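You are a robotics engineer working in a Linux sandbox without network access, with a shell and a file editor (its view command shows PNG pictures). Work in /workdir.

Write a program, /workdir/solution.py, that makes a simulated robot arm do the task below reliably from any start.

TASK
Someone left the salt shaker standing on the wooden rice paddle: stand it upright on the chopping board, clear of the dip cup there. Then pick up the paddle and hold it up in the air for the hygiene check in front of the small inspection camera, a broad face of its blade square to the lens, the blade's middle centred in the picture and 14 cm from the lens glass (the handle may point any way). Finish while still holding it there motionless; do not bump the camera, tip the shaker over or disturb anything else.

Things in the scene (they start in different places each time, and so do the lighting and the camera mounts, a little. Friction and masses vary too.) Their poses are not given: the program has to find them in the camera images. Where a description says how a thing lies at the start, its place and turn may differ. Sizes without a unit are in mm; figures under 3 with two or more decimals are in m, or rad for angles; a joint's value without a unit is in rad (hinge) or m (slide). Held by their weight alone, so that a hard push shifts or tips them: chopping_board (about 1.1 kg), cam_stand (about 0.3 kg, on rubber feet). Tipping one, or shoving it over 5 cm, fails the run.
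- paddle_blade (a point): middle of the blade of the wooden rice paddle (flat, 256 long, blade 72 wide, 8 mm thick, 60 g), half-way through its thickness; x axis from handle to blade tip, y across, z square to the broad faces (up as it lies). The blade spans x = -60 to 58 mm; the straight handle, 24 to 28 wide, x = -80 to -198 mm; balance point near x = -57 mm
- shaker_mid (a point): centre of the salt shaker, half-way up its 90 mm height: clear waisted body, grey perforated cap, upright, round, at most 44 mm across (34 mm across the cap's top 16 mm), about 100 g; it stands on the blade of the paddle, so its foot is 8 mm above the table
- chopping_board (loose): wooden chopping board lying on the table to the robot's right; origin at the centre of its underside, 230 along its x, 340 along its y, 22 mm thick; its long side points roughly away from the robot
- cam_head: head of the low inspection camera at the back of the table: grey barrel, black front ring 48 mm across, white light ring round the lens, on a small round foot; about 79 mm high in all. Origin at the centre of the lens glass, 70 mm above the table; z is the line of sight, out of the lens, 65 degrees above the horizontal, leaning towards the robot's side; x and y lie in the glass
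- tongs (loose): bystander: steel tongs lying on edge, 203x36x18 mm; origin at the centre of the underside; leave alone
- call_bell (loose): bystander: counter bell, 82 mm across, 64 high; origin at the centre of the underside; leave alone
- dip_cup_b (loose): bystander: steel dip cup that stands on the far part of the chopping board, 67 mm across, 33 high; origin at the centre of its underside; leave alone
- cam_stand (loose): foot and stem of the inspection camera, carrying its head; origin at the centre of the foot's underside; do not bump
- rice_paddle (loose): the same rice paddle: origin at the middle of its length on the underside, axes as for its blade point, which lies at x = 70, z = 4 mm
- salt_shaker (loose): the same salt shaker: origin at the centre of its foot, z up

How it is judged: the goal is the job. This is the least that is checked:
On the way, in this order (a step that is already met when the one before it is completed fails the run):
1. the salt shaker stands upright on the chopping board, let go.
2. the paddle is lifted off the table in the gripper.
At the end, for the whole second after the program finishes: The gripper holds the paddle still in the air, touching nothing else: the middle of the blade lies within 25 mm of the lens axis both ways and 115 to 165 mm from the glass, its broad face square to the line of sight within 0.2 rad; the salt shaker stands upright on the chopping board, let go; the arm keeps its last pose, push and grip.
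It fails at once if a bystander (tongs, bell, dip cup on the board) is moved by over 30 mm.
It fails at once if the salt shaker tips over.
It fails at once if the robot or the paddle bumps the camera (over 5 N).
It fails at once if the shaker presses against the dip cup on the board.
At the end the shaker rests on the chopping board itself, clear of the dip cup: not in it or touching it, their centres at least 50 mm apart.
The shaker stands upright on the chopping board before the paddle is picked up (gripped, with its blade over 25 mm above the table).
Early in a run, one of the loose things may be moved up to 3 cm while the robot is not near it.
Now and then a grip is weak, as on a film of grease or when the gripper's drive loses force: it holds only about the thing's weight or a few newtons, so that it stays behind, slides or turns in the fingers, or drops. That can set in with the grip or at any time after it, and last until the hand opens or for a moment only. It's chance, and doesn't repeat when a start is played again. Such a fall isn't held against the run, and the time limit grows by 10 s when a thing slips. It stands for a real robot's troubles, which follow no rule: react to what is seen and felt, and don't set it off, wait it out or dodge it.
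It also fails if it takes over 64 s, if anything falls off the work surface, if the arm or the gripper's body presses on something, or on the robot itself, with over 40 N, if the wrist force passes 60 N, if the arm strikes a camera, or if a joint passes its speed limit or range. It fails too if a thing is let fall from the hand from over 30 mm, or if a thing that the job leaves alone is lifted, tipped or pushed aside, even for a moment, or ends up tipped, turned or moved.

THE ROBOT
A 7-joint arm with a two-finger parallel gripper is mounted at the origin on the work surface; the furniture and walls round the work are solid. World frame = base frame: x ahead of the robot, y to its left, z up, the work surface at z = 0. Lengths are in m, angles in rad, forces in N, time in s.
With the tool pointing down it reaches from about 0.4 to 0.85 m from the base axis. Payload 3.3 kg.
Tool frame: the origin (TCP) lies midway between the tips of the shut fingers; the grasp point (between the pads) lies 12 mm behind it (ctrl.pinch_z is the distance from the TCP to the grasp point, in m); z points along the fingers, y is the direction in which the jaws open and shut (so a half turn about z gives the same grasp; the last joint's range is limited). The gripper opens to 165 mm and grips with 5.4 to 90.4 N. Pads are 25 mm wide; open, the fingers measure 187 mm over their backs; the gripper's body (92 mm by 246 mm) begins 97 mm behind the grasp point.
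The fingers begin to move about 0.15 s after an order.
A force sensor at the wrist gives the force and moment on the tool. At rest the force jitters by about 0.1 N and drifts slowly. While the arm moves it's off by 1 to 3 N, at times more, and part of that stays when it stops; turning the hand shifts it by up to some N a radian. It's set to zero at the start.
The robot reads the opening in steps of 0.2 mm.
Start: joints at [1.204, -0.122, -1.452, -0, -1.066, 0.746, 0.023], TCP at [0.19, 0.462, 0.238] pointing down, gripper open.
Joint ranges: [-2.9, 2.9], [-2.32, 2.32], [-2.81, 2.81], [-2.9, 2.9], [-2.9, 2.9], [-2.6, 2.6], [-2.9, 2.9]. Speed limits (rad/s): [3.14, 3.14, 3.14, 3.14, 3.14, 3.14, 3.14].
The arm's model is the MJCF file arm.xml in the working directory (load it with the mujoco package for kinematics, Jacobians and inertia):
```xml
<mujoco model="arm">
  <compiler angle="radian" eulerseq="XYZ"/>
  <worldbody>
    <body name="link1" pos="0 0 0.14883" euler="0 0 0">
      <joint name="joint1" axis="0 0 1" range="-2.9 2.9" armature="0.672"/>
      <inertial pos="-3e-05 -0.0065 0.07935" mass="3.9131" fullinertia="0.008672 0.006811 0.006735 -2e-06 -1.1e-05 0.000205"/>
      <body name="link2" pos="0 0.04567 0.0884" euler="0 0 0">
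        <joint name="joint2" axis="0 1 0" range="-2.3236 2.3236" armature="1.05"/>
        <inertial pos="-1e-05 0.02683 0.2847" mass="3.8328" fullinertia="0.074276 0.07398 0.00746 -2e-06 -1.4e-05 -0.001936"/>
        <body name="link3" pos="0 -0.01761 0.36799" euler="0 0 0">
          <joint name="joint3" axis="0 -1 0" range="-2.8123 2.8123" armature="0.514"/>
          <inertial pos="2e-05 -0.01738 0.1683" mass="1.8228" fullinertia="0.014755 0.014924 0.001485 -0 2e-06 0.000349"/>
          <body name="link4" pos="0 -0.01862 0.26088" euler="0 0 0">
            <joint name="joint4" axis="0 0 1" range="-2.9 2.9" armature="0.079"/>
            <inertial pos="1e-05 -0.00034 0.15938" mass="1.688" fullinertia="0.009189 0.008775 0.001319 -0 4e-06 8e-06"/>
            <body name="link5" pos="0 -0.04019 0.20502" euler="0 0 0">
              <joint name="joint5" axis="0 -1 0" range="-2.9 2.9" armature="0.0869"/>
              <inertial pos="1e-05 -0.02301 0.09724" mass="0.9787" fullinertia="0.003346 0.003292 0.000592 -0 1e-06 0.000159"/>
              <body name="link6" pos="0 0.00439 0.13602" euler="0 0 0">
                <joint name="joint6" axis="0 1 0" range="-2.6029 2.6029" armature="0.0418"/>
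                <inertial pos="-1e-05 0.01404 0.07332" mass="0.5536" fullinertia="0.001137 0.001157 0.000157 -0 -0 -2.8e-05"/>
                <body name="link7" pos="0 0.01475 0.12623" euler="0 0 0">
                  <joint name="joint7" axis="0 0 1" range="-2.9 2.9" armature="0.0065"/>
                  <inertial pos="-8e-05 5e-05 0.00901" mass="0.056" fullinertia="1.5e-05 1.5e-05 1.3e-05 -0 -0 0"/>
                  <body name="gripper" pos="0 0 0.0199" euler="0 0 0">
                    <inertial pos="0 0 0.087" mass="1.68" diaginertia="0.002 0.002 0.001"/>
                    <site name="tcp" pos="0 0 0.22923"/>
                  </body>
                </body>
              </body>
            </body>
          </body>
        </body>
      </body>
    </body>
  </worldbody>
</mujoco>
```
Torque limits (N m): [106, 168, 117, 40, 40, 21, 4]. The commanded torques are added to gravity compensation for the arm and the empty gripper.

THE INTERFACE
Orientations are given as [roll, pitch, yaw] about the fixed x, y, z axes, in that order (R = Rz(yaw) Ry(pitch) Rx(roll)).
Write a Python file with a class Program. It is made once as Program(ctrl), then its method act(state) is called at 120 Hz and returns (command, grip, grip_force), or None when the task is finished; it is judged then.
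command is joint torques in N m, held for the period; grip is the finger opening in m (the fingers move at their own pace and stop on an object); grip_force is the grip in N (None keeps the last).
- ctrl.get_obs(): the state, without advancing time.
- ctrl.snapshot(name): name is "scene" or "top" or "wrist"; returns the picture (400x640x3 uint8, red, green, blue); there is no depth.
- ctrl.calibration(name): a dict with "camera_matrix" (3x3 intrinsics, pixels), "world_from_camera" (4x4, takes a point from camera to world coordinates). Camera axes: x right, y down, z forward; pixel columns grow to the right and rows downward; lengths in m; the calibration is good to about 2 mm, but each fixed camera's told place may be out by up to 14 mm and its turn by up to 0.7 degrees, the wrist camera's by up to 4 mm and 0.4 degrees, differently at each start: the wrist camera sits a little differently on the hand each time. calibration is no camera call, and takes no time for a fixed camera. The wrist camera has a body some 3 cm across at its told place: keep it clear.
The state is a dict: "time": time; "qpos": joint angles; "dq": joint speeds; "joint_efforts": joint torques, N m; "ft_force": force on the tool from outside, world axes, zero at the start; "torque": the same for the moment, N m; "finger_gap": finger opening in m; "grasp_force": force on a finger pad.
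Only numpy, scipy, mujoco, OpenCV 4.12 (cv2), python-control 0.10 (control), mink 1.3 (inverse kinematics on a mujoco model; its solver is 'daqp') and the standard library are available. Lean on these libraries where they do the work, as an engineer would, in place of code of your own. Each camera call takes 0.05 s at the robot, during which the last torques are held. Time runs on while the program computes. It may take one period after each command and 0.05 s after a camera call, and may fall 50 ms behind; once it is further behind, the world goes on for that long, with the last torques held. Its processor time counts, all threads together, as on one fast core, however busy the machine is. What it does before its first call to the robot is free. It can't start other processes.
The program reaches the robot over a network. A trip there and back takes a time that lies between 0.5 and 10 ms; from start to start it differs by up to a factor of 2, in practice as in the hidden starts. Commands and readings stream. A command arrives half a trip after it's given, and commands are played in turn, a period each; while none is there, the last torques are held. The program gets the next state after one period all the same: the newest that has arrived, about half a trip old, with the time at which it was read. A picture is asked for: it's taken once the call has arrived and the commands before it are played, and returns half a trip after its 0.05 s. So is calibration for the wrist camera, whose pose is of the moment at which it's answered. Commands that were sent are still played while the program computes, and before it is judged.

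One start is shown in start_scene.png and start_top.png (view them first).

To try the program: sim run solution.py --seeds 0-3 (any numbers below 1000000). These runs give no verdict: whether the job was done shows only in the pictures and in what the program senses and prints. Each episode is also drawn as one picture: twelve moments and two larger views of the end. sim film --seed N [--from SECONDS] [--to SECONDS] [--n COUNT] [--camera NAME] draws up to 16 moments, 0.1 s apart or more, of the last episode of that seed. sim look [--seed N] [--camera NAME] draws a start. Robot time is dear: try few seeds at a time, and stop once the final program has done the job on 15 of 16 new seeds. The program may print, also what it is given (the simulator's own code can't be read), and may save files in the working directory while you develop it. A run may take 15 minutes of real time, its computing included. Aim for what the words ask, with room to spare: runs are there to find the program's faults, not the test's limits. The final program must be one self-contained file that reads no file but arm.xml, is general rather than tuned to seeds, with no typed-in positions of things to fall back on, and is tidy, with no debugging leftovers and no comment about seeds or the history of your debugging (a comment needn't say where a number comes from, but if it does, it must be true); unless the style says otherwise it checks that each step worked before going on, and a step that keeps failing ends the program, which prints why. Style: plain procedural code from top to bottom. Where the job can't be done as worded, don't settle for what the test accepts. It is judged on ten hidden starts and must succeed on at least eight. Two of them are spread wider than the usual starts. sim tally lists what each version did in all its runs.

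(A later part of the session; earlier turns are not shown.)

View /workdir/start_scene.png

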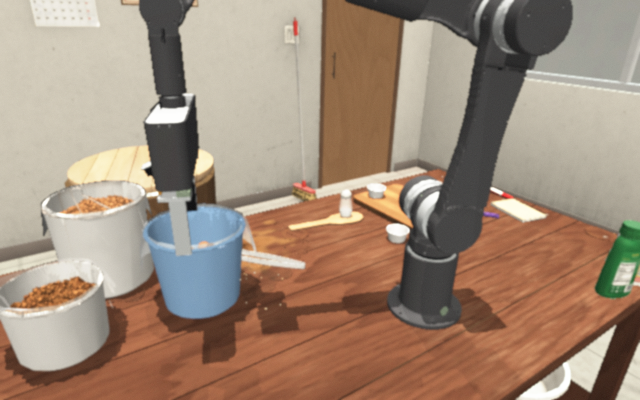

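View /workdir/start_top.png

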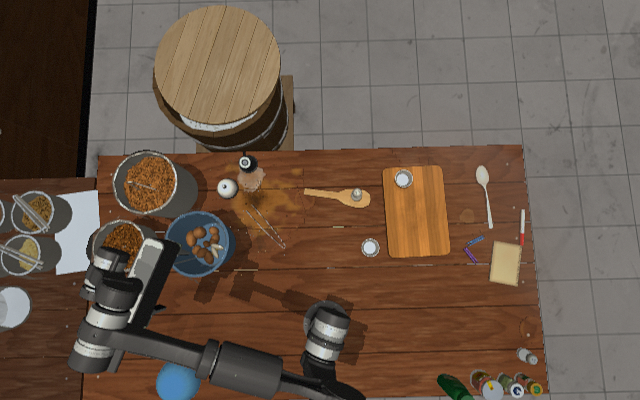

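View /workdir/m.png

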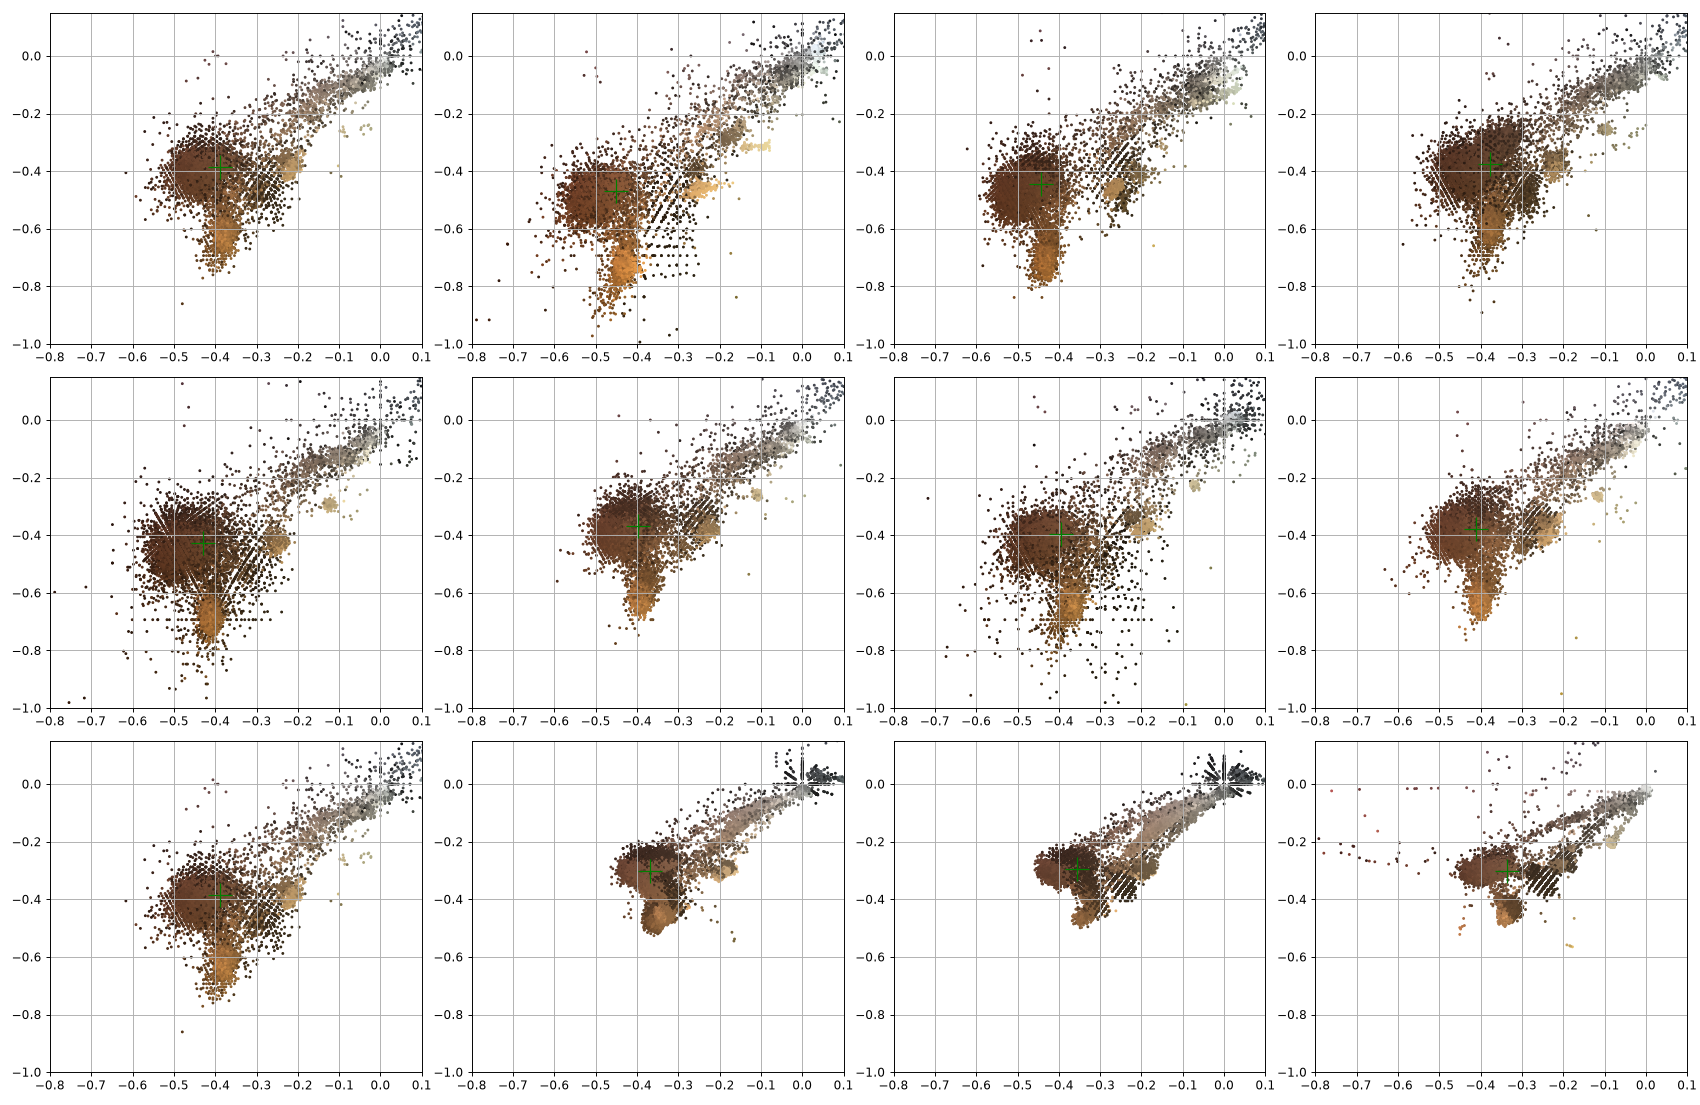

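```bash
cd /workdir; cat > solution.py <<'E'
"""Move the salt shaker to the chopping board, then show the paddle to the inspection camera.

The top camera gives a rough layout and the wrist camera the exact places. The job is a generator
(job, near the end) that yields one command per control period.

Poses are 4x4 matrices. The "hand" frame has its origin at the TCP, z from the fingertips towards
the wrist (up, when the tool points down) and x towards the side that carries the wrist camera.
Its yaw is called the heading.
"""
from types import SimpleNamespace

import cv2
import mink
import mujoco
import numpy as np
from scipy.interpolate import CubicSpline
from scipy.optimize import least_squares
from scipy.spatial.transform import Rotation, Slerp

# ---------------------------------------------------------------- the things (m, rad)

PADDLE_THICKNESS = 0.008
GRIP_X = -0.095                 # place of the grip on the handle, from the blade's middle
HALF_PADDLE = np.array([(-198, 12), (-65, 14), (-34, 30), (3, 36), (32, 34), (54, 20)]) / 1000
PADDLE = np.vstack([HALF_PADDLE * (1, -1), [(0.058, 0)], HALF_PADDLE[::-1]]) - (GRIP_X, 0)
HANDLE_GAP = (0.022, 0.031)     # finger gaps that mean the handle is held
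BOARD = np.array([(-1, -1), (1, -1), (1, 1), (-1, 1)]) * (0.170, 0.115)   # x along the long side
BOARD_TOP = 0.022
CUP_RADIUS, CUP_HEIGHT = 0.0335, 0.033
SHAKER_RADIUS, SHAKER_HEIGHT = 0.022, 0.090
SHAKER_GAP = (0.030, 0.047)     # finger gaps that mean the shaker is held
LENS_HEIGHT, LENS_ELEVATION = 0.070, np.radians(65)
RING_RADII = (0.012, 0.021)     # the white light ring
SHOW_DISTANCE = 0.14

# Colours as (log green/red, log blue/green), in multiples of the table's: centre and spread.
PADDLE_COLOUR = ((0.47, 0.97), (0.16, 0.30))
BOARD_COLOUR = ((0.85, 1.58), (0.20, 0.28))
GREY = ((0.0, 0.1), (0.25, 0.40))

# ---------------------------------------------------------------- the robot

DT = 1 / 120
KP = np.array([380, 550, 400, 55, 65, 38, 7.0])
KD = np.array([32, 45, 28, 4.0, 4.2, 2.1, 0.2])   # higher damping rattles the gears
DRY_FRICTION = np.array([1.8, 2.5, 0.9, 0.57, 0.6, 0.41, 0.043])
LOAD_FRICTION = np.array([0, 0.074, 0.114, 0, 0.052, 0, 0])   # per N m of gravity torque
VISCOUS_FRICTION = np.array([1.8, 1.8, 1.6, 0.8, 0.8, 0.6, 0.28])
POSTURE = np.array([0, 0.1, -1.5, 0, -0.9, 0.65, 0])
WRIST_TURN = 2.8                # usable range of the last joint
CLEAR_ROWS = 200                # the hand hides part of the wrist picture below this row
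OPEN_GAP = 0.07
SHAKER_FORCE, PADDLE_FORCE = 30, 50
TRIES = 4

MODEL = mujoco.MjModel.from_xml_path("arm.xml")
DATA = mujoco.MjData(MODEL)
TOOL_TO_HAND = np.diag([-1.0, 1, -1, 1])
IK_CONFIGURATION = mink.Configuration(MODEL)
IK_TOOL = mink.FrameTask("tcp", "site", position_cost=1.0, orientation_cost=0.3)
IK_POSTURE = mink.PostureTask(MODEL, cost=3e-3 * np.array([0, 1, 1, 1, 1, 1, 0]))
IK_POSTURE.set_target(POSTURE)
IK_LIMITS = [mink.ConfigurationLimit(MODEL, min_distance_from_limits=0.04)]


class GiveUp(Exception):
    """A step cannot be done; the message says why."""


# ---------------------------------------------------------------- geometry

def pose(position, yaw=0.0, pitch=0.0):
    c, s, cp, sp = np.cos(yaw), np.sin(yaw), np.cos(pitch), np.sin(pitch)
    x, y, z = position
    return np.array([[c * cp, -s, c * sp, x], [s * cp, c, s * sp, y], [-sp, 0, cp, z], [0, 0, 0, 1]])


def transform(frame, points):
    return np.asarray(points) @ frame[:3, :3].T + frame[:3, 3]


def direction(angle):
    return np.stack([np.cos(angle), np.sin(angle)], axis=-1)


def bearing(vector):
    return np.arctan2(vector[1], vector[0])


def wrap(angle, period=2 * np.pi):
    return (angle + period / 2) % period - period / 2


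def hand_pose(q):
    DATA.qpos[:] = q
    mujoco.mj_kinematics(MODEL, DATA)
    tool = pose(DATA.site_xpos[0])
    tool[:3, :3] = DATA.site_xmat[0].reshape(3, 3)
    return tool @ TOOL_TO_HAND


def solve_joints(hand, q):
    IK_CONFIGURATION.update(q)
    IK_TOOL.set_target(mink.SE3.from_matrix(hand @ TOOL_TO_HAND))
    for _ in range(30):
        step = mink.solve_ik(IK_CONFIGURATION, [IK_TOOL, IK_POSTURE], 1.0, "daqp", damping=1e-6,
                             limits=IK_LIMITS)
        size = np.abs(step).max()
        IK_CONFIGURATION.integrate_inplace(step, 0.4 / max(size, 0.4))
        if size < 1e-3:
            break
    q = IK_CONFIGURATION.q.copy()
    if np.abs(hand_pose(q) - hand).max() > 0.01:
        raise GiveUp(f"the hand cannot reach {hand[:3, 3].round(3)}")
    return q


# ---------------------------------------------------------------- motion

def inverse_dynamics(q, dq, ddq):
    DATA.qpos[:], DATA.qvel[:], DATA.qacc[:] = q, dq, ddq
    mujoco.mj_inverse(MODEL, DATA)
    return DATA.qfrc_inverse.copy()


def send(arm, torque):
    arm.state = yield torque, arm.gap, arm.force
    arm.push += 0.2 * (arm.state["ft_force"] - arm.push)


def servo(arm, q, dq=0.0, ddq=0.0):
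    """One period of joint PID control with inertia and friction fed forward."""
    error = q - arm.state["qpos"]
    gravity = inverse_dynamics(q, 0, 0)
    friction = DRY_FRICTION + LOAD_FRICTION * np.abs(gravity)
    arm.integral = np.clip(arm.integral + 6 * KP * error * DT, -friction, friction)
    arm.q = q
    yield from send(arm, inverse_dynamics(q, dq, ddq) - gravity + VISCOUS_FRICTION * dq
                    + 0.75 * friction * np.tanh(dq / 0.01 + error / 0.001)
                    + KP * error + KD * (dq - arm.state["dq"]) + arm.integral)


def hold(arm, seconds):
    for _ in range(round(seconds / DT)):
        yield from servo(arm, arm.q)


def follow(arm, joints, seconds, stop=None):
    """Run smoothly through the joint waypoints. Brake and return False once stop() is true."""
    path = CubicSpline(np.linspace(0, 1, len(joints)), joints)
    rate = np.abs(path(np.linspace(0, 1, 20), 1)).max(axis=0)
    seconds = max(seconds, (rate / [1.0, 0.8, 0.8, 1.0, 1.0, 1.0, 1.2]).max(), 0.4)
    arm.integral = np.zeros(7)

    def track(s, ds, dds):
        yield from servo(arm, path(s), path(s, 1) * ds, path(s, 2) * ds ** 2 + path(s, 1) * dds)

    for u in np.linspace(0, 1, round(seconds / DT) + 1)[1:]:
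        s = u ** 3 * (10 - 15 * u + 6 * u * u)
        ds = 30 * (u * (1 - u)) ** 2 / seconds
        yield from track(s, ds, 60 * u * (1 - u) * (1 - 2 * u) / seconds ** 2)
        if stop and stop():
            periods = int(np.ceil(ds * rate.max() / (4.0 * DT)))
            for left in reversed(range(periods)):
                s = min(1.0, s + ds * left / periods * DT)
                yield from track(s, ds * left / periods, -ds / (periods * DT))
            return False
    return True


def move_through(arm, hands, speed, stop=None):
    joints = [arm.q]
    for hand in hands:
        joints.append(solve_joints(hand, joints[-1]))
    points = [hand_pose(q)[:3, 3] for q in joints]
    length = np.linalg.norm(np.diff(points, axis=0), axis=1).sum()
    seconds = max(length / speed, 2.2 * np.sqrt(length))
    return (yield from follow(arm, joints, seconds, stop))


def move_straight(arm, goal, speed=0.25, stop=None):
    start = hand_pose(arm.q)
    turn = Slerp([0, 1], Rotation.from_matrix([start[:3, :3], goal[:3, :3]]))
    hands = []
    for s in np.linspace(0, 1, 7)[1:]:
        hands.append(pose((1 - s) * start[:3, 3] + s * goal[:3, 3]))
        hands[-1][:3, :3] = turn(s).as_matrix()
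    return (yield from move_through(arm, hands, speed, stop))


def move_to_height(arm, z, speed=0.25, stop=None):
    goal = hand_pose(arm.q)
    goal[2, 3] = z
    return (yield from move_straight(arm, goal, speed, stop))


def swing(arm, goal, speed=0.4, stop=None):
    """Move in joint space, so that the wrist turns the way its range allows."""
    guess = POSTURE.copy()
    guess[0] = bearing(goal[:3, 3])
    guess[6] = np.clip(wrap(guess[0] - bearing(goal[:3, 0])), -WRIST_TURN, WRIST_TURN)
    length = np.linalg.norm(goal[:3, 3] - hand_pose(arm.q)[:3, 3])
    seconds = max(length / speed, 2.2 * np.sqrt(length))
    return (yield from follow(arm, [arm.q, solve_joints(goal, guess)], seconds, stop))


def bump_watch(arm, limit):
    """A test for the hand being pushed up by more than the limit, compared with now."""
    before = arm.push[2]
    return lambda: arm.push[2] - before > limit


def touch_down(arm, lowest):
    """Sink slowly until something is felt. Return the TCP's height there, or None."""
    yield from hold(arm, 0.15)
    goal = hand_pose(arm.q)
    goal[2, 3] = lowest
    if (yield from move_straight(arm, goal, 0.018, bump_watch(arm, 4.0))):
        return None
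    arm.q = arm.state["qpos"].copy()
    arm.integral = np.zeros(7)
    return hand_pose(arm.q)[2, 3]


def grasp(arm, force, gaps):
    """Close the fingers. Return whether they firmly hold something of the expected width."""
    arm.gap, arm.force = 0.0, 10
    for _ in range(round(1.2 / DT)):
        yield from servo(arm, arm.q)
        if arm.state["grasp_force"] > 3:
            break
    yield from hold(arm, 0.1)
    arm.force = force
    yield from hold(arm, 0.4)
    arm.held_gap = arm.state["finger_gap"]
    return gaps[0] < arm.held_gap < gaps[1] and not grip_failing(arm)


def grip_failing(arm):
    return (arm.state["grasp_force"] < 0.4 * arm.force
            or abs(arm.state["finger_gap"] - arm.held_gap) > 0.0015)


def release(arm):
    arm.gap = OPEN_GAP
    yield from hold(arm, 0.55)
    if arm.state["finger_gap"] < OPEN_GAP - 0.01:
        raise GiveUp("the fingers do not open")


# ---------------------------------------------------------------- pictures

def look(arm, camera="wrist"):
    """Take a picture at rest. Joint friction keeps the arm still while it is worked on."""
    yield from hold(arm, 0.2)
    for _ in range(4):
        yield from send(arm, np.zeros(7))
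    image = arm.ctrl.snapshot(camera)
    calibration = arm.ctrl.calibration(camera)
    frame = np.array(calibration["world_from_camera"])
    hand = hand_pose(arm.state["qpos"])
    if camera == "wrist":
        frame[:3, 3] += hand[:3, :2] @ arm.camera_shift
        image = image[:CLEAR_ROWS]
    image = cv2.GaussianBlur(image.astype(np.float32), (3, 3), 0.5)
    chroma = np.diff(np.log(image + 1), axis=2)
    if camera not in arm.table_colour:
        arm.table_colour[camera] = np.median(chroma[chroma[..., 0] < -0.3], axis=0)
    return SimpleNamespace(white=image.min(axis=2) / 255, red=image[..., 0] / 255,
                           colour=chroma / arm.table_colour[camera], hand=hand, frame=frame,
                           matrix=np.array(calibration["camera_matrix"]))


def look_from_above(arm, xy, heading, z):
    """Put the wrist camera over a place, with the TCP at height z, and take a picture."""
    offset = transform(pose((0, 0, 0), heading), arm.camera_place)
    yield from swing(arm, pose((*(xy - offset[:2]), z), heading))
    return (yield from look(arm))


def likeness(view, colour):
    centre, spread = np.float32(colour)
    return np.exp(-0.5 * (((view.colour - centre) / spread) ** 2).sum(axis=2))


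def project(view, points):
    pixels = (points - view.frame[:3, 3]) @ view.frame[:3, :3] @ view.matrix.T
    return pixels[..., :2] / pixels[..., 2:]


def back_project(view, pixels, z):
    rays = np.c_[pixels, np.ones(len(pixels))] @ np.linalg.inv(view.matrix).T @ view.frame[:3, :3].T
    return view.frame[:2, 3] + rays[:, :2] * (z - view.frame[2, 3]) / rays[:, 2:]


def sample(feature, pixels, outside=0.0):
    return cv2.remap(feature, np.float32(pixels), None, cv2.INTER_LINEAR, borderValue=outside)


def square_grid(half_size, cell):
    steps = np.arange(-round(half_size / cell), round(half_size / cell) + 1) * cell
    return np.stack(np.meshgrid(steps, steps), axis=-1)


def search(view, feature, kernels, cell, near, radius, z):
    """Slide the kernels over a plan view at height z. Return the best place, kernel and score."""
    margin = len(kernels[0]) // 2
    grid = near + square_grid(radius + margin * cell, cell)
    plan = sample(feature, project(view, np.dstack([grid, np.full(grid.shape[:2], z)])))
    scores = np.array([cv2.matchTemplate(plan, np.float32(k), cv2.TM_CCORR) for k in kernels])
    best, row, column = np.unravel_index(scores.argmax(), scores.shape)
    return grid[row + margin, column + margin], best, scores.max()


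def search_outline(view, feature, outline, yaws, cell, near, radius, z):
    """Find a flat shape by the contrast of its inside with a band around it: place, yaw, score."""
    band = round(0.012 / cell)
    half = round(np.linalg.norm(outline, axis=1).max() / cell) + band
    kernels = []
    for yaw in yaws:
        corners = outline @ pose((0, 0, 0), yaw)[:2, :2].T / cell + half
        inside = cv2.fillPoly(np.zeros((2 * half + 1,) * 2, np.uint8), [np.int32(corners * 16)], 1, shift=4)
        around = cv2.dilate(inside, np.ones((2 * band + 1,) * 2, np.uint8)) - inside
        kernels.append(inside / inside.sum() - around / around.sum())
    xy, best, score = search(view, feature, kernels, cell, near, radius, z)
    return xy, yaws[best], score


def search_round(view, feature, zones, near, radius, z, cell=0.002):
    """Find a round thing from its zones (inner radius, outer radius, weight): place and score."""
    distance = np.linalg.norm(square_grid(max(zone[1] for zone in zones), cell), axis=2)
    masks = [((distance >= inner) & (distance <= outer), weight) for inner, outer, weight in zones]
    kernel = sum(weight * mask / mask.sum() for mask, weight in masks)
    xy, _, score = search(view, feature, [kernel], cell, near, radius, z)
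    return xy, score


def fit_edges(view, feature, model, start):
    """Fit a model to the edges at which the feature falls off.

    model(parameters) gives points on the outline and their outward normals. Returns the
    parameters and the share of the points in view that lie on an edge.
    """
    parameters = np.array(start, float)
    for reach in (10, 5, 3):
        points, normals = model(parameters)
        pixels = project(view, points)
        across = project(view, points + 0.001 * normals) - pixels
        across /= np.linalg.norm(across, axis=1, keepdims=True)
        steps = np.arange(-reach, reach + 0.1, 0.25)
        profiles = sample(feature, pixels[:, None] + steps[:, None] * across[:, None], np.nan)
        seen = np.isfinite(profiles).all(axis=1)
        if seen.sum() < 15:
            return parameters, 0.0
        fall = profiles[seen, :-8] - profiles[seen, 8:]
        weights = np.maximum(fall - 0.7 * fall.max(axis=1, keepdims=True), 0) + 1e-9
        shift = weights @ steps[4:-4] / weights.sum(axis=1)
        edges = pixels[seen] + shift[:, None] * across[seen]
        sharp = fall.max(axis=1) > 0.1

        def misses(p):
            return sharp * ((project(view, model(p)[0][seen]) - edges) * across[seen]).sum(axis=1)

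        fit = least_squares(misses, parameters, loss="soft_l1", f_scale=0.4, x_scale="jac", max_nfev=15)
        parameters = fit.x
    return parameters, np.mean(sharp & (np.abs(fit.fun) < 1.2))


# ---------------------------------------------------------------- finding the things

def paddle_rim():
    """Points 4 mm apart round the paddle's mid-plane, and their outward normals."""
    points, normals = [], []
    for a, b in zip(PADDLE, np.roll(PADDLE, -1, axis=0)):
        length = np.linalg.norm(b - a)
        for s in np.arange(0.002, length - 0.001, 0.004) / length:
            points.append((*(a + s * (b - a)), 0))
            normals.append(np.array([b[1] - a[1], a[0] - b[0], 0]) / length)
    return np.array(points), np.array(normals)


RIM_POINTS, RIM_NORMALS = paddle_rim()


def paddle_silhouette(view, paddle):
    """The paddle's outline as the camera sees it: the lower edge where a side faces the camera."""
    points, normals = transform(paddle, RIM_POINTS), RIM_NORMALS @ paddle[:3, :3].T
    facing = np.tanh(((view.frame[:3, 3] - points) * normals).sum(axis=1, keepdims=True) / 0.005)
    return points - facing * paddle[:3, 2] * PADDLE_THICKNESS / 2, normals


def fit_paddle(view, paddle_pose, start):
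    feature = likeness(view, PADDLE_COLOUR) * np.sqrt(view.red)
    return fit_edges(view, feature, lambda p: paddle_silhouette(view, paddle_pose(p)), start)


def lying_paddle(place):
    """Pose of the paddle's grip point on the table, from (x, y, yaw)."""
    return pose((place[0], place[1], PADDLE_THICKNESS / 2), place[2])


def search_paddle(view, near, radius):
    xy, yaw, score = search_outline(view, likeness(view, PADDLE_COLOUR), PADDLE, np.radians(range(0, 360, 5)),
                                    0.004, near, radius, PADDLE_THICKNESS)
    return np.array([*xy, yaw]) if score > 0.25 else None


def search_ring(view, near, radius):
    inner, outer = RING_RADII
    zones = [(0, inner - 0.002, -0.5), (inner + 0.001, outer - 0.002, 1), (outer + 0.002, outer + 0.012, -0.5)]
    xy, score = search_round(view, view.white, zones, near, radius, LENS_HEIGHT)
    return xy if score > 0.1 else None


def lens_pose(x, y, azimuth):
    """Frame of the lens glass, z along the line of sight."""
    return pose((x, y, LENS_HEIGHT), azimuth, np.pi / 2 - LENS_ELEVATION)


def fit_lens(view, near):
    """Place and azimuth of the lens from the outer edge of its light ring, or None."""
    xy = search_ring(view, near, 0.08)
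    if xy is None:
        return None
    circle = np.c_[direction(np.linspace(0, 2 * np.pi, 90, endpoint=False)), np.zeros(90)]

    def ring(p):
        lens = lens_pose(*p[:3])
        return transform(lens, p[3] * circle), circle @ lens[:3, :3].T

    fitted, share = fit_edges(view, view.white, ring, (*xy, np.pi, RING_RADII[1]))
    return fitted[:3] if share > 0.8 and abs(fitted[3] - RING_RADII[1]) < 0.002 else None


def find_cap(view, near, foot):
    """Centre of the holes in the cap of a shaker that stands upright at that height, or None."""
    closed = cv2.morphologyEx(view.white, cv2.MORPH_CLOSE, np.ones((5, 5), np.uint8))
    grey = cv2.erode(np.uint8(cv2.medianBlur(likeness(view, GREY), 5) > 0.5), np.ones((5, 5), np.uint8))
    dots = (view.white < 0.82 * closed) & (closed > 0.2) & (grey > 0)
    _, _, stats, centres = cv2.connectedComponentsWithStats(np.uint8(dots))
    holes = back_project(view, centres[1:][stats[1:, cv2.CC_STAT_AREA] < 20], foot + SHAKER_HEIGHT)
    for hole in sorted(holes, key=lambda h: np.linalg.norm(h - near)):
        spacing = np.linalg.norm(holes - hole, axis=1)
        neighbours = (spacing > 0.0045) & (spacing < 0.0075)
        if neighbours.sum() >= 5 and (spacing < 0.013).sum() <= 9:
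            return hole
    return None


def find_layout(view):
    """Rough places of the paddle, the inspection camera, the board and its cup, from above."""
    ahead, reach = np.array([0.45, 0.0]), 0.5
    paddle, lens = search_paddle(view, ahead, reach), search_ring(view, ahead, reach)
    xy, yaw, score = search_outline(view, likeness(view, BOARD_COLOUR), BOARD, np.radians(range(-45, 46, 3)),
                                    0.005, ahead, reach + 0.2, BOARD_TOP)
    if paddle is None or lens is None or score < 0.3:
        return None
    board = pose((*xy, BOARD_TOP), yaw)
    zones = [(0, CUP_RADIUS - 0.003, 1), (CUP_RADIUS + 0.004, CUP_RADIUS + 0.012, -0.5)]
    cup, score = search_round(view, likeness(view, GREY), zones, transform(board, (0.09, 0, 0))[:2], 0.09,
                              BOARD_TOP + CUP_HEIGHT)
    return SimpleNamespace(paddle=paddle, lens=lens, board=board, cup=cup) if score > 0.3 else None


def free_spot(layout):
    """The place on the board with most room: from its edges, the cup and the hand at the paddle."""
    local = square_grid(BOARD.max(), 0.005).reshape(-1, 2)
    spots = transform(layout.board, np.c_[local, np.zeros(len(local))])[:, :2]
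    room = np.min([(BOARD.max(axis=0) - np.abs(local)).min(axis=1) - SHAKER_RADIUS,
                   np.linalg.norm(spots - layout.cup, axis=1) - CUP_RADIUS - 0.05,
                   np.linalg.norm(spots - layout.paddle[:2], axis=1) - 0.15], axis=0)
    return spots[np.argmax(room - 0.01 * np.linalg.norm(local, axis=1))]


def clear_on_board(view, xy):
    """Whether there is bare board all round a shaker at this place."""
    around = xy + direction(np.linspace(0, 2 * np.pi, 60)) * np.array([0.036, 0.042])[:, None, None]
    pixels = project(view, np.dstack([around, np.full(around.shape[:2], BOARD_TOP)]))
    return np.mean(sample(likeness(view, BOARD_COLOUR), pixels) > 0.15) > 0.85


# ---------------------------------------------------------------- the shaker

def find_shaker(arm, near, heading, foot):
    """Look for the upright shaker from straight above it. Return its place and the picture."""
    for z in (0.16, 0.24, 0.16, 0.16):
        view = yield from look_from_above(arm, near, heading, z)
        xy = find_cap(view, near, foot)
        if xy is not None:
            if np.linalg.norm(xy - near) < 0.03:
                return xy, view
            near = xy
    raise GiveUp("no upright shaker is to be seen")


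def calibrate_on_shaker(arm, near, heading):
    """Measure the wrist camera's sideways error by viewing the cap at two headings."""
    other = heading + np.copysign(np.pi / 2, wrap(bearing(near) - heading))
    for _ in range(TRIES):
        first, first_view = yield from find_shaker(arm, near, other, PADDLE_THICKNESS)
        near, view = yield from find_shaker(arm, first, heading, PADDLE_THICKNESS)
        shift = np.linalg.solve(view.hand[:2, :2] - first_view.hand[:2, :2], first - near)
        if np.linalg.norm(shift) < 0.009:
            arm.camera_shift = shift
            return near + view.hand[:2, :2] @ shift
    raise GiveUp("two views of the shaker keep disagreeing")


def carry_shaker(arm, xy, heading, spot):
    """Grip the shaker, carry it low to the spot and let go. Return where it was left."""
    grip_z = PADDLE_THICKNESS + 0.045
    carry_z = grip_z + 0.030
    yield from move_straight(arm, pose((*xy, 0.125), heading))
    if (yield from move_to_height(arm, grip_z, 0.12, bump_watch(arm, 10))):
        if (yield from grasp(arm, SHAKER_FORCE, SHAKER_GAP)):
            def failing():
                return grip_failing(arm)

            if not ((yield from move_to_height(arm, carry_z, 0.06, failing))
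                    and (yield from move_straight(arm, pose((*spot, carry_z), heading), 0.13, failing))):
                print("the grip on the shaker failed on the way")
            if arm.state["finger_gap"] > SHAKER_GAP[0]:
                yield from touch_down(arm, grip_z - PADDLE_THICKNESS - 0.01)
        else:
            print("no firm grip on the shaker")
        yield from release(arm)
    left_at = hand_pose(arm.q)[:2, 3]
    yield from move_to_height(arm, 0.16)
    return left_at


def move_shaker(arm, layout):
    near = transform(lying_paddle(layout.paddle), (-GRIP_X, 0, 0))[:2]
    # The jaws open across the line to the inspection camera, which keeps the fingers from it.
    heading = wrap(bearing(layout.lens - near), np.pi)
    spot = free_spot(layout)
    xy = yield from calibrate_on_shaker(arm, near, heading)
    for _ in range(TRIES):
        xy = yield from carry_shaker(arm, xy, heading, spot)
        xy, view = yield from find_shaker(arm, xy, heading, PADDLE_THICKNESS)
        if clear_on_board(view, xy):
            return
    raise GiveUp("the shaker does not end up clear on the board")


# ---------------------------------------------------------------- the paddle

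def measure_lens(arm, near):
    """Look at the inspection camera from above until two views agree."""
    last = None
    for z in (0.18, 0.14, 0.16, 0.14, 0.18):
        view = yield from look_from_above(arm, near, np.pi / 2, z)
        found = fit_lens(view, near)
        if found is not None:
            if last is not None and (np.abs(found - last) < (0.005, 0.005, 0.15)).all():
                return lens_pose(*found)
            near, last = found[:2], found
    raise GiveUp("the inspection camera's light ring cannot be measured")


def hover_over_paddle(arm, place):
    """Find the paddle near the place and hover over its grip point. Return its place and the heading."""
    for z in (0.2, 0.32, 0.32):
        view = yield from look_from_above(arm, place[:2], wrap(place[2] + np.pi / 2, np.pi), z)
        found = search_paddle(view, place[:2], z)
        if found is None:
            continue
        place, share = fit_paddle(view, lying_paddle, found)
        if share < 0.5:
            continue
        # The blade goes on the wrist camera's side if the last joint's range allows it.
        turn = 0.0 if abs(wrap(bearing(place) - place[2])) < WRIST_TURN - 0.08 else np.pi
        yield from swing(arm, pose((*place[:2], 0.13), place[2] + turn))
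        place, share = fit_paddle((yield from look(arm)), lying_paddle, place)
        if share > 0.6:
            return place, place[2] + turn
    raise GiveUp("no paddle is to be seen lying on the table")


def pick_paddle(arm, place, heading):
    """Grip the handle. Return the paddle's pose in the hand, or None."""
    yield from move_straight(arm, pose((*place[:2], 0.06), heading))
    if not (yield from move_to_height(arm, 0.014, 0.1, bump_watch(arm, 10))):
        return None
    table = yield from touch_down(arm, -0.012)
    if table is None or table > 0.006:
        return None
    yield from move_straight(arm, pose((*place[:2], table + 0.001), heading))
    if not (yield from grasp(arm, PADDLE_FORCE, HANDLE_GAP)):
        return None
    view = yield from look(arm)
    fitted, share = fit_paddle(view, lambda p: pose(p[:3], p[3]), (*place[:2], PADDLE_THICKNESS / 2, place[2]))
    return np.linalg.inv(view.hand) @ pose(fitted[:3], fitted[3]) if share > 0.6 else None


def paddle_movement(arm, gripped):
    """How the paddle has slid and pivoted in the fingers since it was gripped, or None if it is not seen."""
    view = yield from look(arm)
    (slide, side, yaw, pitch), share = fit_paddle(
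        view, lambda p: view.hand @ gripped @ pose((p[0], p[1], 0), p[2], p[3]), np.zeros(4))
    return pose((slide, side, 0), yaw, pitch) if share > 0.5 else None


def show_pose(lens, held):
    """Hand pose that centres the blade on the lens axis, with the handle level and to the right."""
    blade = lens @ pose((0, 0, SHOW_DISTANCE), -np.pi / 2)
    return blade @ pose((GRIP_X, 0, 0)) @ np.linalg.inv(held)


def show_paddle(arm, lens, gripped):
    """Lift the paddle and hold it before the lens. Return whether it stays there, firmly held."""
    def failing():
        return grip_failing(arm)

    if not (yield from move_to_height(arm, 0.02, 0.05, failing)):
        return False
    moved = yield from paddle_movement(arm, gripped)
    if moved is None or not (yield from move_to_height(arm, 0.19, 0.25, failing)):
        return False
    for _ in range(TRIES):
        if not (yield from swing(arm, show_pose(lens, gripped @ moved), 0.25, failing)):
            return False
        yield from hold(arm, 0.3)
        moved = yield from paddle_movement(arm, gripped)
        if moved is None or failing():
            return False
        blade = np.linalg.inv(lens) @ hand_pose(arm.state["qpos"]) @ gripped @ moved @ pose((-GRIP_X, 0, 0))
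        if np.linalg.norm(blade[:3, 3] - (0, 0, SHOW_DISTANCE)) < 0.005 and blade[2, 2] > np.cos(0.05):
            yield from hold(arm, 0.1)
            return not failing()
    return False


def lay_back(arm, place, heading):
    """Lay the paddle where it lay. The arc about its tip also flattens one that hangs down."""
    length = PADDLE[:, 0].max()
    height = hand_pose(arm.q)[2, 3]
    arc = [pose((*(place[:2] + length * (1 - np.cos(a)) * direction(place[2])), 0.004 + length * np.sin(a)), heading)
           for a in np.linspace(np.arcsin(np.clip((height - 0.004) / length, 0, 1)), 0, 7)]
    yield from swing(arm, arc[0], 0.25)
    yield from move_through(arm, arc[1:], 0.12, bump_watch(arm, 10))


def move_paddle(arm, layout, lens):
    place = layout.paddle
    for _ in range(TRIES):
        place, heading = yield from hover_over_paddle(arm, place)
        gripped = yield from pick_paddle(arm, place, heading)
        if gripped is None:
            print("no firm grip on the paddle")
        elif (yield from show_paddle(arm, lens, gripped)):
            return
        else:
            print("the paddle slipped")
            if arm.state["finger_gap"] > HANDLE_GAP[0]:
                yield from lay_back(arm, place, heading)
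            else:
                place = np.array([*hand_pose(arm.q)[:2, 3], bearing((hand_pose(arm.q) @ gripped)[:2, 0])])
        yield from release(arm)
        yield from move_to_height(arm, max(0.15, hand_pose(arm.q)[2, 3]))
    raise GiveUp("the paddle does not stay in the grip")


# ---------------------------------------------------------------- the job

def job(arm):
    try:
        for _ in range(TRIES):
            layout = find_layout((yield from look(arm, "top")))
            if layout:
                break
        else:
            raise GiveUp("the top camera does not show the paddle, the board, its cup and the lens")
        yield from move_to_height(arm, 0.32)
        arm.gap = OPEN_GAP
        yield from swing(arm, pose((*(layout.paddle[:2] + (0, 0.1)), 0.28), np.pi / 4))
        yield from move_shaker(arm, layout)
        lens = yield from measure_lens(arm, layout.lens)
        yield from move_paddle(arm, layout, lens)
        print("done: the shaker is on the board and the paddle is held before the lens")
    except GiveUp as reason:
        print("giving up:", reason)


class Program:
    def __init__(self, ctrl):
        state = ctrl.get_obs()
        q = np.array(state["qpos"])
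        mount = np.linalg.inv(hand_pose(q)) @ ctrl.calibration("wrist")["world_from_camera"]
        arm = SimpleNamespace(ctrl=ctrl, state=state, q=q, integral=np.zeros(7), push=np.zeros(3),
                              gap=state["finger_gap"], force=SHAKER_FORCE, held_gap=0.0,
                              camera_place=mount[:3, 3], camera_shift=np.zeros(2), table_colour={})
        self.steps = job(arm)
        next(self.steps)

    def act(self, state):
        try:
            return self.steps.send(state)
        except StopIteration:
            return None
E
cat > off.py <<'E'
import solution as S, numpy as np, cv2, pickle, time
from types import SimpleNamespace as NS
np.set_printoptions(precision=4,suppress=True,linewidth=150)
def mk(name,im,c,q,tc,shift=np.zeros(2)):
    st=dict(qpos=q,dq=q*0,ft_force=np.zeros(3))
    arm=NS(ctrl=NS(snapshot=lambda n:im,calibration=lambda n:c),state=st,q=q,integral=q*0,push=np.zeros(3),gap=0,force=0,camera_shift=shift,table_colour=tc)
    g=S.look(arm,name); next(g)
    try:
        while 1: g.send(st)
    except StopIteration as e: return e.value
if __name__=='__main__':
    sh,L=pickle.load(open('data/p1.pkl','rb'))
    osr=S.search; sc=[]
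    def sr(*a):
        r=osr(*a); sc.append(r[2]); return r
    S.search=sr
    out=[]
    for i in range(36):
        im=cv2.imread(f'tops/{i}.png')[...,::-1].copy(); v=mk('top',im,sh[0][2],sh[0][3],{}); sc.clear()
        t=time.process_time(); l=S.find_layout(v); print(i,np.array(sc),round(time.process_time()-t,2))
        if l:
            def dr(p,col): cv2.polylines(im,[np.int32(S.project(v,p)*16)],True,col,1,shift=4)
            dr(S.transform(S.lying_paddle(l.paddle),np.c_[S.PADDLE,S.PADDLE[:,0]*0]),(0,255,0)); dr(S.transform(l.board,np.c_[S.BOARD,np.zeros(4)]),(0,255,0))
            for p,z,col in((l.lens,.07,(255,0,0)),(l.cup,.055,(0,0,255)),(S.free_spot(l),.022,(0,255,255))): cv2.circle(im,tuple(np.int32(S.project(v,np.r_[p,z]))),4,col,-1)
        out.append(im[120:290,170:490,::-1])
    cv2.imwrite('m.png',np.vstack([np.hstack(out[i:i+6]) for i in range(0,36,6)]))
    tc={}
    ofe=S.fit_edges
    def fe(*a):
        r=ofe(*a); print('   fit',r); return r
    S.fit_edges=fe
    for i in range(3,10):
        v=mk(*sh[i],tc); sc.clear()
        print(i,'cap',S.find_cap(v,np.array([.53,0]),.008)); S.fit_lens(v,np.array([.57,.15]))
        p=S.search_paddle(v,np.array([.45,-.05]),.2); print('   ',p,np.array(sc))
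        if p is not None: S.fit_paddle(v,S.lying_paddle,p)
E
python off.py
```

View /workdir/m.png

```text
0 [0.6651 0.4451 0.7753 0.988 ] 0.18
1 [0.6469 0.4666 0.7695 0.9681] 0.16
2 [0.6667 0.5811 0.7543 0.9847] 0.16
3 [0.6631 0.463  0.7963 0.9748] 0.15
4 [0.6877 0.4688 0.7555 0.9531] 0.15
5 [0.6295 0.4855 0.7673 0.9286] 0.16
6 [0.674  0.3922 0.7812 0.9435] 0.16
7 [0.6918 0.5617 0.737  0.9739] 0.17
8 [0.7029 0.4699 0.748  0.9381] 0.15
9 [0.6674 0.5322 0.741  0.9709] 0.15
10 [0.6267 0.4196 0.7594 0.9654] 0.17
11 [0.6668 0.3444 0.7415 0.9828] 0.16
12 [0.6851 0.5249 0.7712 0.9618] 0.15
13 [0.6412 0.4476 0.6879 0.9853] 0.15
14 [0.6778 0.5358 0.7616 0.9768] 0.16
15 [0.6661 0.5403 0.6738 0.9602] 0.16
16 [0.6862 0.5362 0.7627 0.9576] 0.16
17 [0.5825 0.3095 0.6612 0.9115] 0.16
18 [0.6787 0.3798 0.7724 0.9883] 0.18
19 [0.6827 0.5177 0.7602 0.9688] 0.18
20 [0.6478 0.4374 0.6914 0.9532] 0.18
21 [0.6374 0.3679 0.7783 0.959 ] 0.17
22 [0.6599 0.502  0.7699 0.9476] 0.16
23 [0.691  0.2515 0.765  0.958 ] 0.16
24 [0.6967 0.4231 0.6857 0.9549] 0.16
25 [0.5866 0.3744 0.7137 0.9575] 0.16
26 [0.655  0.48   0.7882 0.9396] 0.15
27 [0.6388 0.4178 0.7503 0.9818] 0.15
28 [0.6664 0.4302 0.805  0.9538] 0.15
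29 [0.6538 0.5354 0.7533 0.9756] 0.15
30 [0.6189 0.4731 0.7778 0.957 ] 0.15
31 [0.661  0.5292 0.7553 0.9465] 0.15
32 [0.6647 0.468  0.7757 0.9223] 0.15
33 [0.6708 0.4028 0.7864 0.9379] 0.16
34 [0.5482 0.4018 0.6693 0.9296] 0.15
35 [0.6071 0.4446 0.7128 0.9786] 0.15
3 cap [ 0.5318 -0.0064]
   fit (array([0.5652, 0.1351, 3.3622, 0.0204]), np.float64(1.0))
    [ 0.462  -0.054   0.6109] [0.6113 0.6211]
   fit (array([ 0.4589, -0.0525,  0.5586]), np.float64(0.984))
4 cap [ 0.5335 -0.008 ]
   fit (array([0.5677, 0.1342, 3.5906, 0.0201]), np.float64(0.7444444444444445))
    [ 0.462  -0.05    0.5236] [0.6466 0.5082]
   fit (array([ 0.4613, -0.0535,  0.5544]), np.float64(0.8602150537634409))
5 cap [ 0.5314 -0.0109]
   fit (array([0.5652, 0.1306, 2.6985, 0.021 ]), np.float64(1.0))
    [ 0.462  -0.05    0.5236] [0.5576 0.3719]
   fit (array([ 0.4573, -0.056 ,  0.5416]), np.float64(0.8153846153846154))
6 cap None
   fit (array([0.5714, 0.1288, 3.3565, 0.023 ]), np.float64(0.8333333333333334))
    None [0.7369 0.1549]
7 cap None
   fit (array([0.5702, 0.1333, 3.3272, 0.033 ]), np.float64(0.14444444444444443))
    None [0.3598 0.2175]
8 cap [ 0.5292 -0.0126]
   fit (array([0.5676, 0.1273, 2.9462, 0.0209]), np.float64(1.0))
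    [ 0.454  -0.054   0.5236] [0.3122 0.5376]
   fit (array([ 0.4543, -0.0554,  0.5082]), np.float64(0.6458333333333334))
9 cap None
    None [0.    0.248]
```

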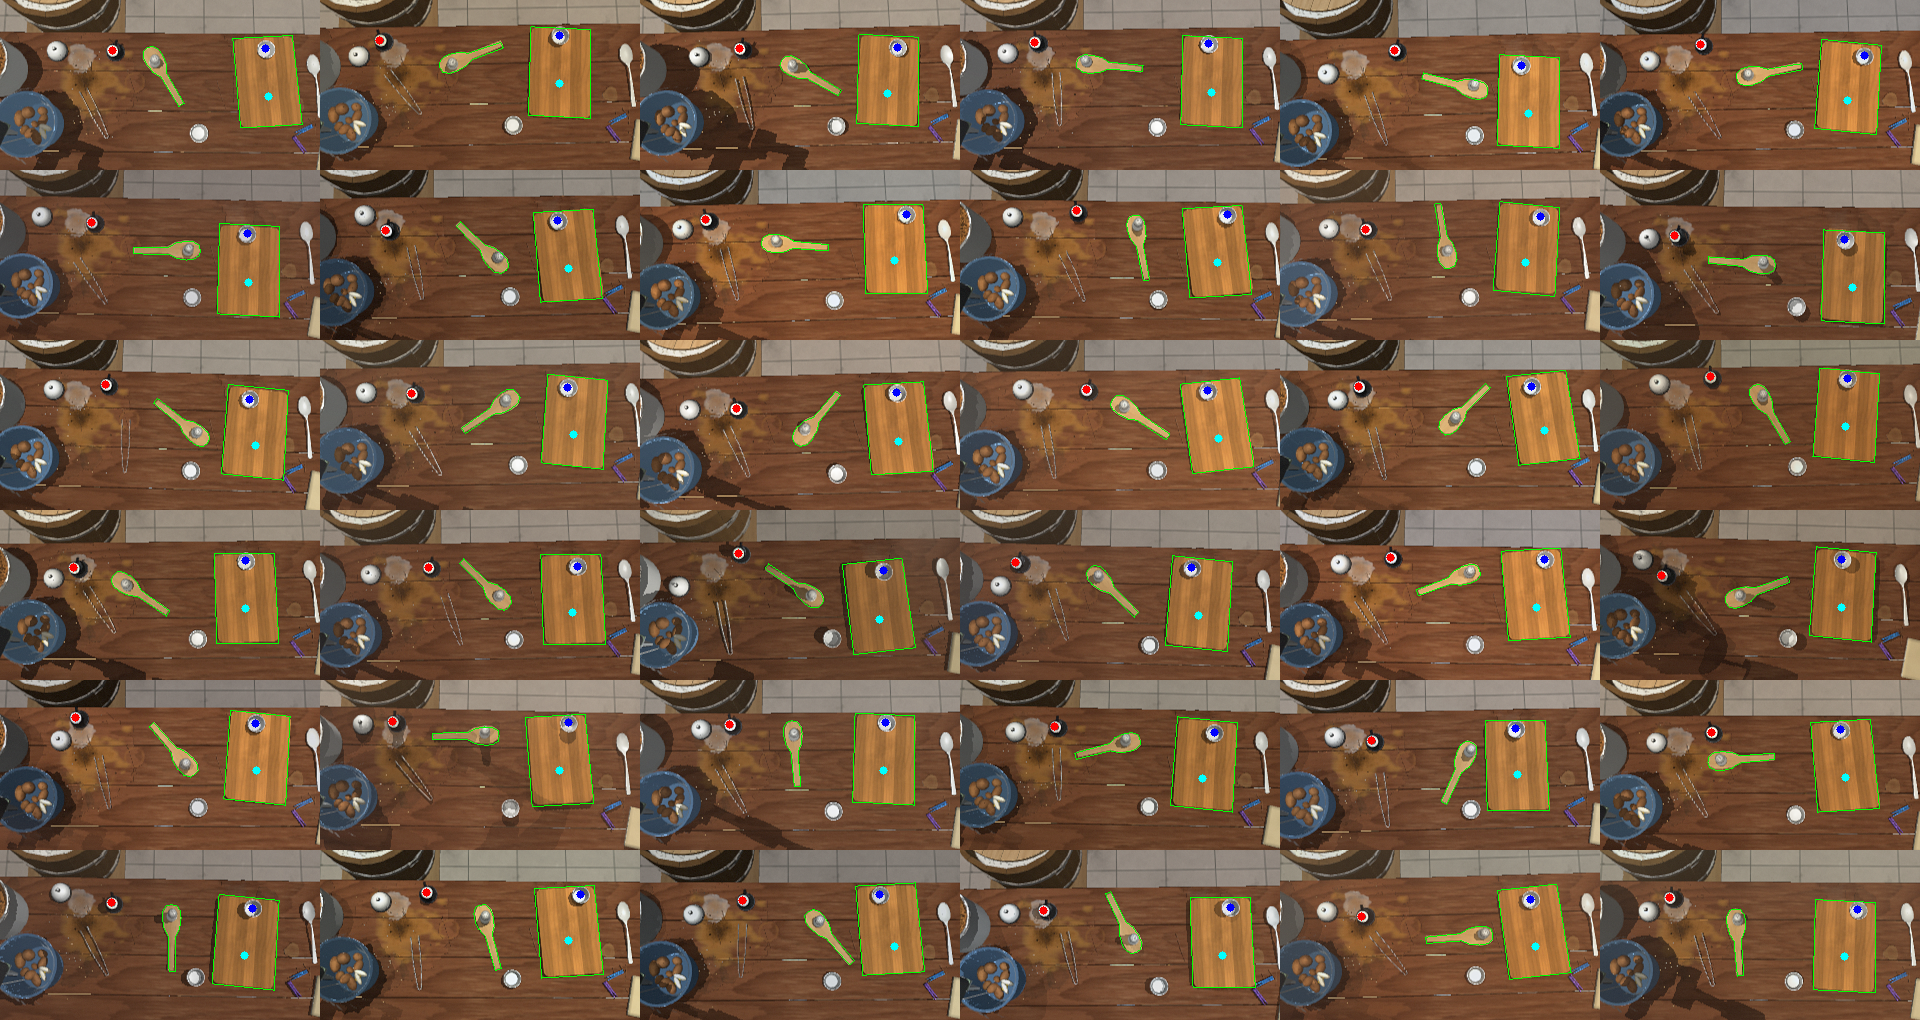

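```bash
cd /workdir; cat > off2.py <<'E'
from off import *
sh,L=pickle.load(open('data/p1.pkl','rb'));tc={}
ols=S.least_squares
def ls(f,x,**k):
    r=ols(f,x,**k); print('    ',x,'->',r.x,r.status,r.nfev,np.std(r.fun).round(2)); return r
S.least_squares=ls
out=[]
for i in range(3,8):
    v=mk(*sh[i],tc); print(i); f=S.fit_lens(v,np.array([.57,.15]))
    xy=S.search_ring(v,np.array([.57,.15]),.08)
    c=S.project(v,np.r_[xy,.07]); out.append(cv2.resize(cv2.getRectSubPix(v.white,(90,90),tuple(c)),(360,360)))
cv2.imwrite('m.png',np.hstack(out)*255)
E
python off2.py
```

View /workdir/m.png

```text
3
     [0.566  0.136  3.1416 0.021 ] -> [0.5653 0.1352 3.2089 0.0206] 2 9 0.36
     [0.5653 0.1352 3.2089 0.0206] -> [0.5652 0.1352 3.2839 0.0205] 2 5 0.42
     [0.5652 0.1352 3.2839 0.0205] -> [0.5652 0.1351 3.3622 0.0204] 2 5 0.5
4
     [0.568  0.134  3.1416 0.021 ] -> [0.5676 0.1344 3.2583 0.0204] 2 8 0.56
     [0.5676 0.1344 3.2583 0.0204] -> [0.5677 0.1342 3.4103 0.0203] 2 7 0.76
     [0.5677 0.1342 3.4103 0.0203] -> [0.5677 0.1342 3.5906 0.0201] 2 7 0.94
5
     [0.566  0.13   3.1416 0.021 ] -> [0.5652 0.1304 2.969  0.0213] 2 14 0.68
     [0.5652 0.1304 2.969  0.0213] -> [0.5652 0.1305 2.7911 0.0212] 2 13 0.34
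     [0.5652 0.1305 2.7911 0.0212] -> [0.5652 0.1306 2.6985 0.021 ] 2 12 0.08
6
     [0.572  0.13   3.1416 0.021 ] -> [0.5713 0.1291 3.3978 0.0216] 0 15 0.48
     [0.5713 0.1291 3.3978 0.0216] -> [0.5712 0.1289 3.7592 0.0225] 0 15 0.82
     [0.5712 0.1289 3.7592 0.0225] -> [0.5714 0.1288 3.3565 0.023 ] 0 15 0.69
7
     [0.572  0.134  3.1416 0.021 ] -> [0.5725 0.1345 3.7103 0.0249] 0 15 0.23
     [0.5725 0.1345 3.7103 0.0249] -> [0.5735 0.1333 3.0571 0.029 ] 0 15 1.33
     [0.5735 0.1333 3.0571 0.029 ] -> [0.5702 0.1333 3.3272 0.033 ] 0 15 0.56
[ WARN:0@0.409] global loadsave.cpp:1063 imwrite_ Unsupported depth image for selected encoder is fallbacked to CV_8U.
```

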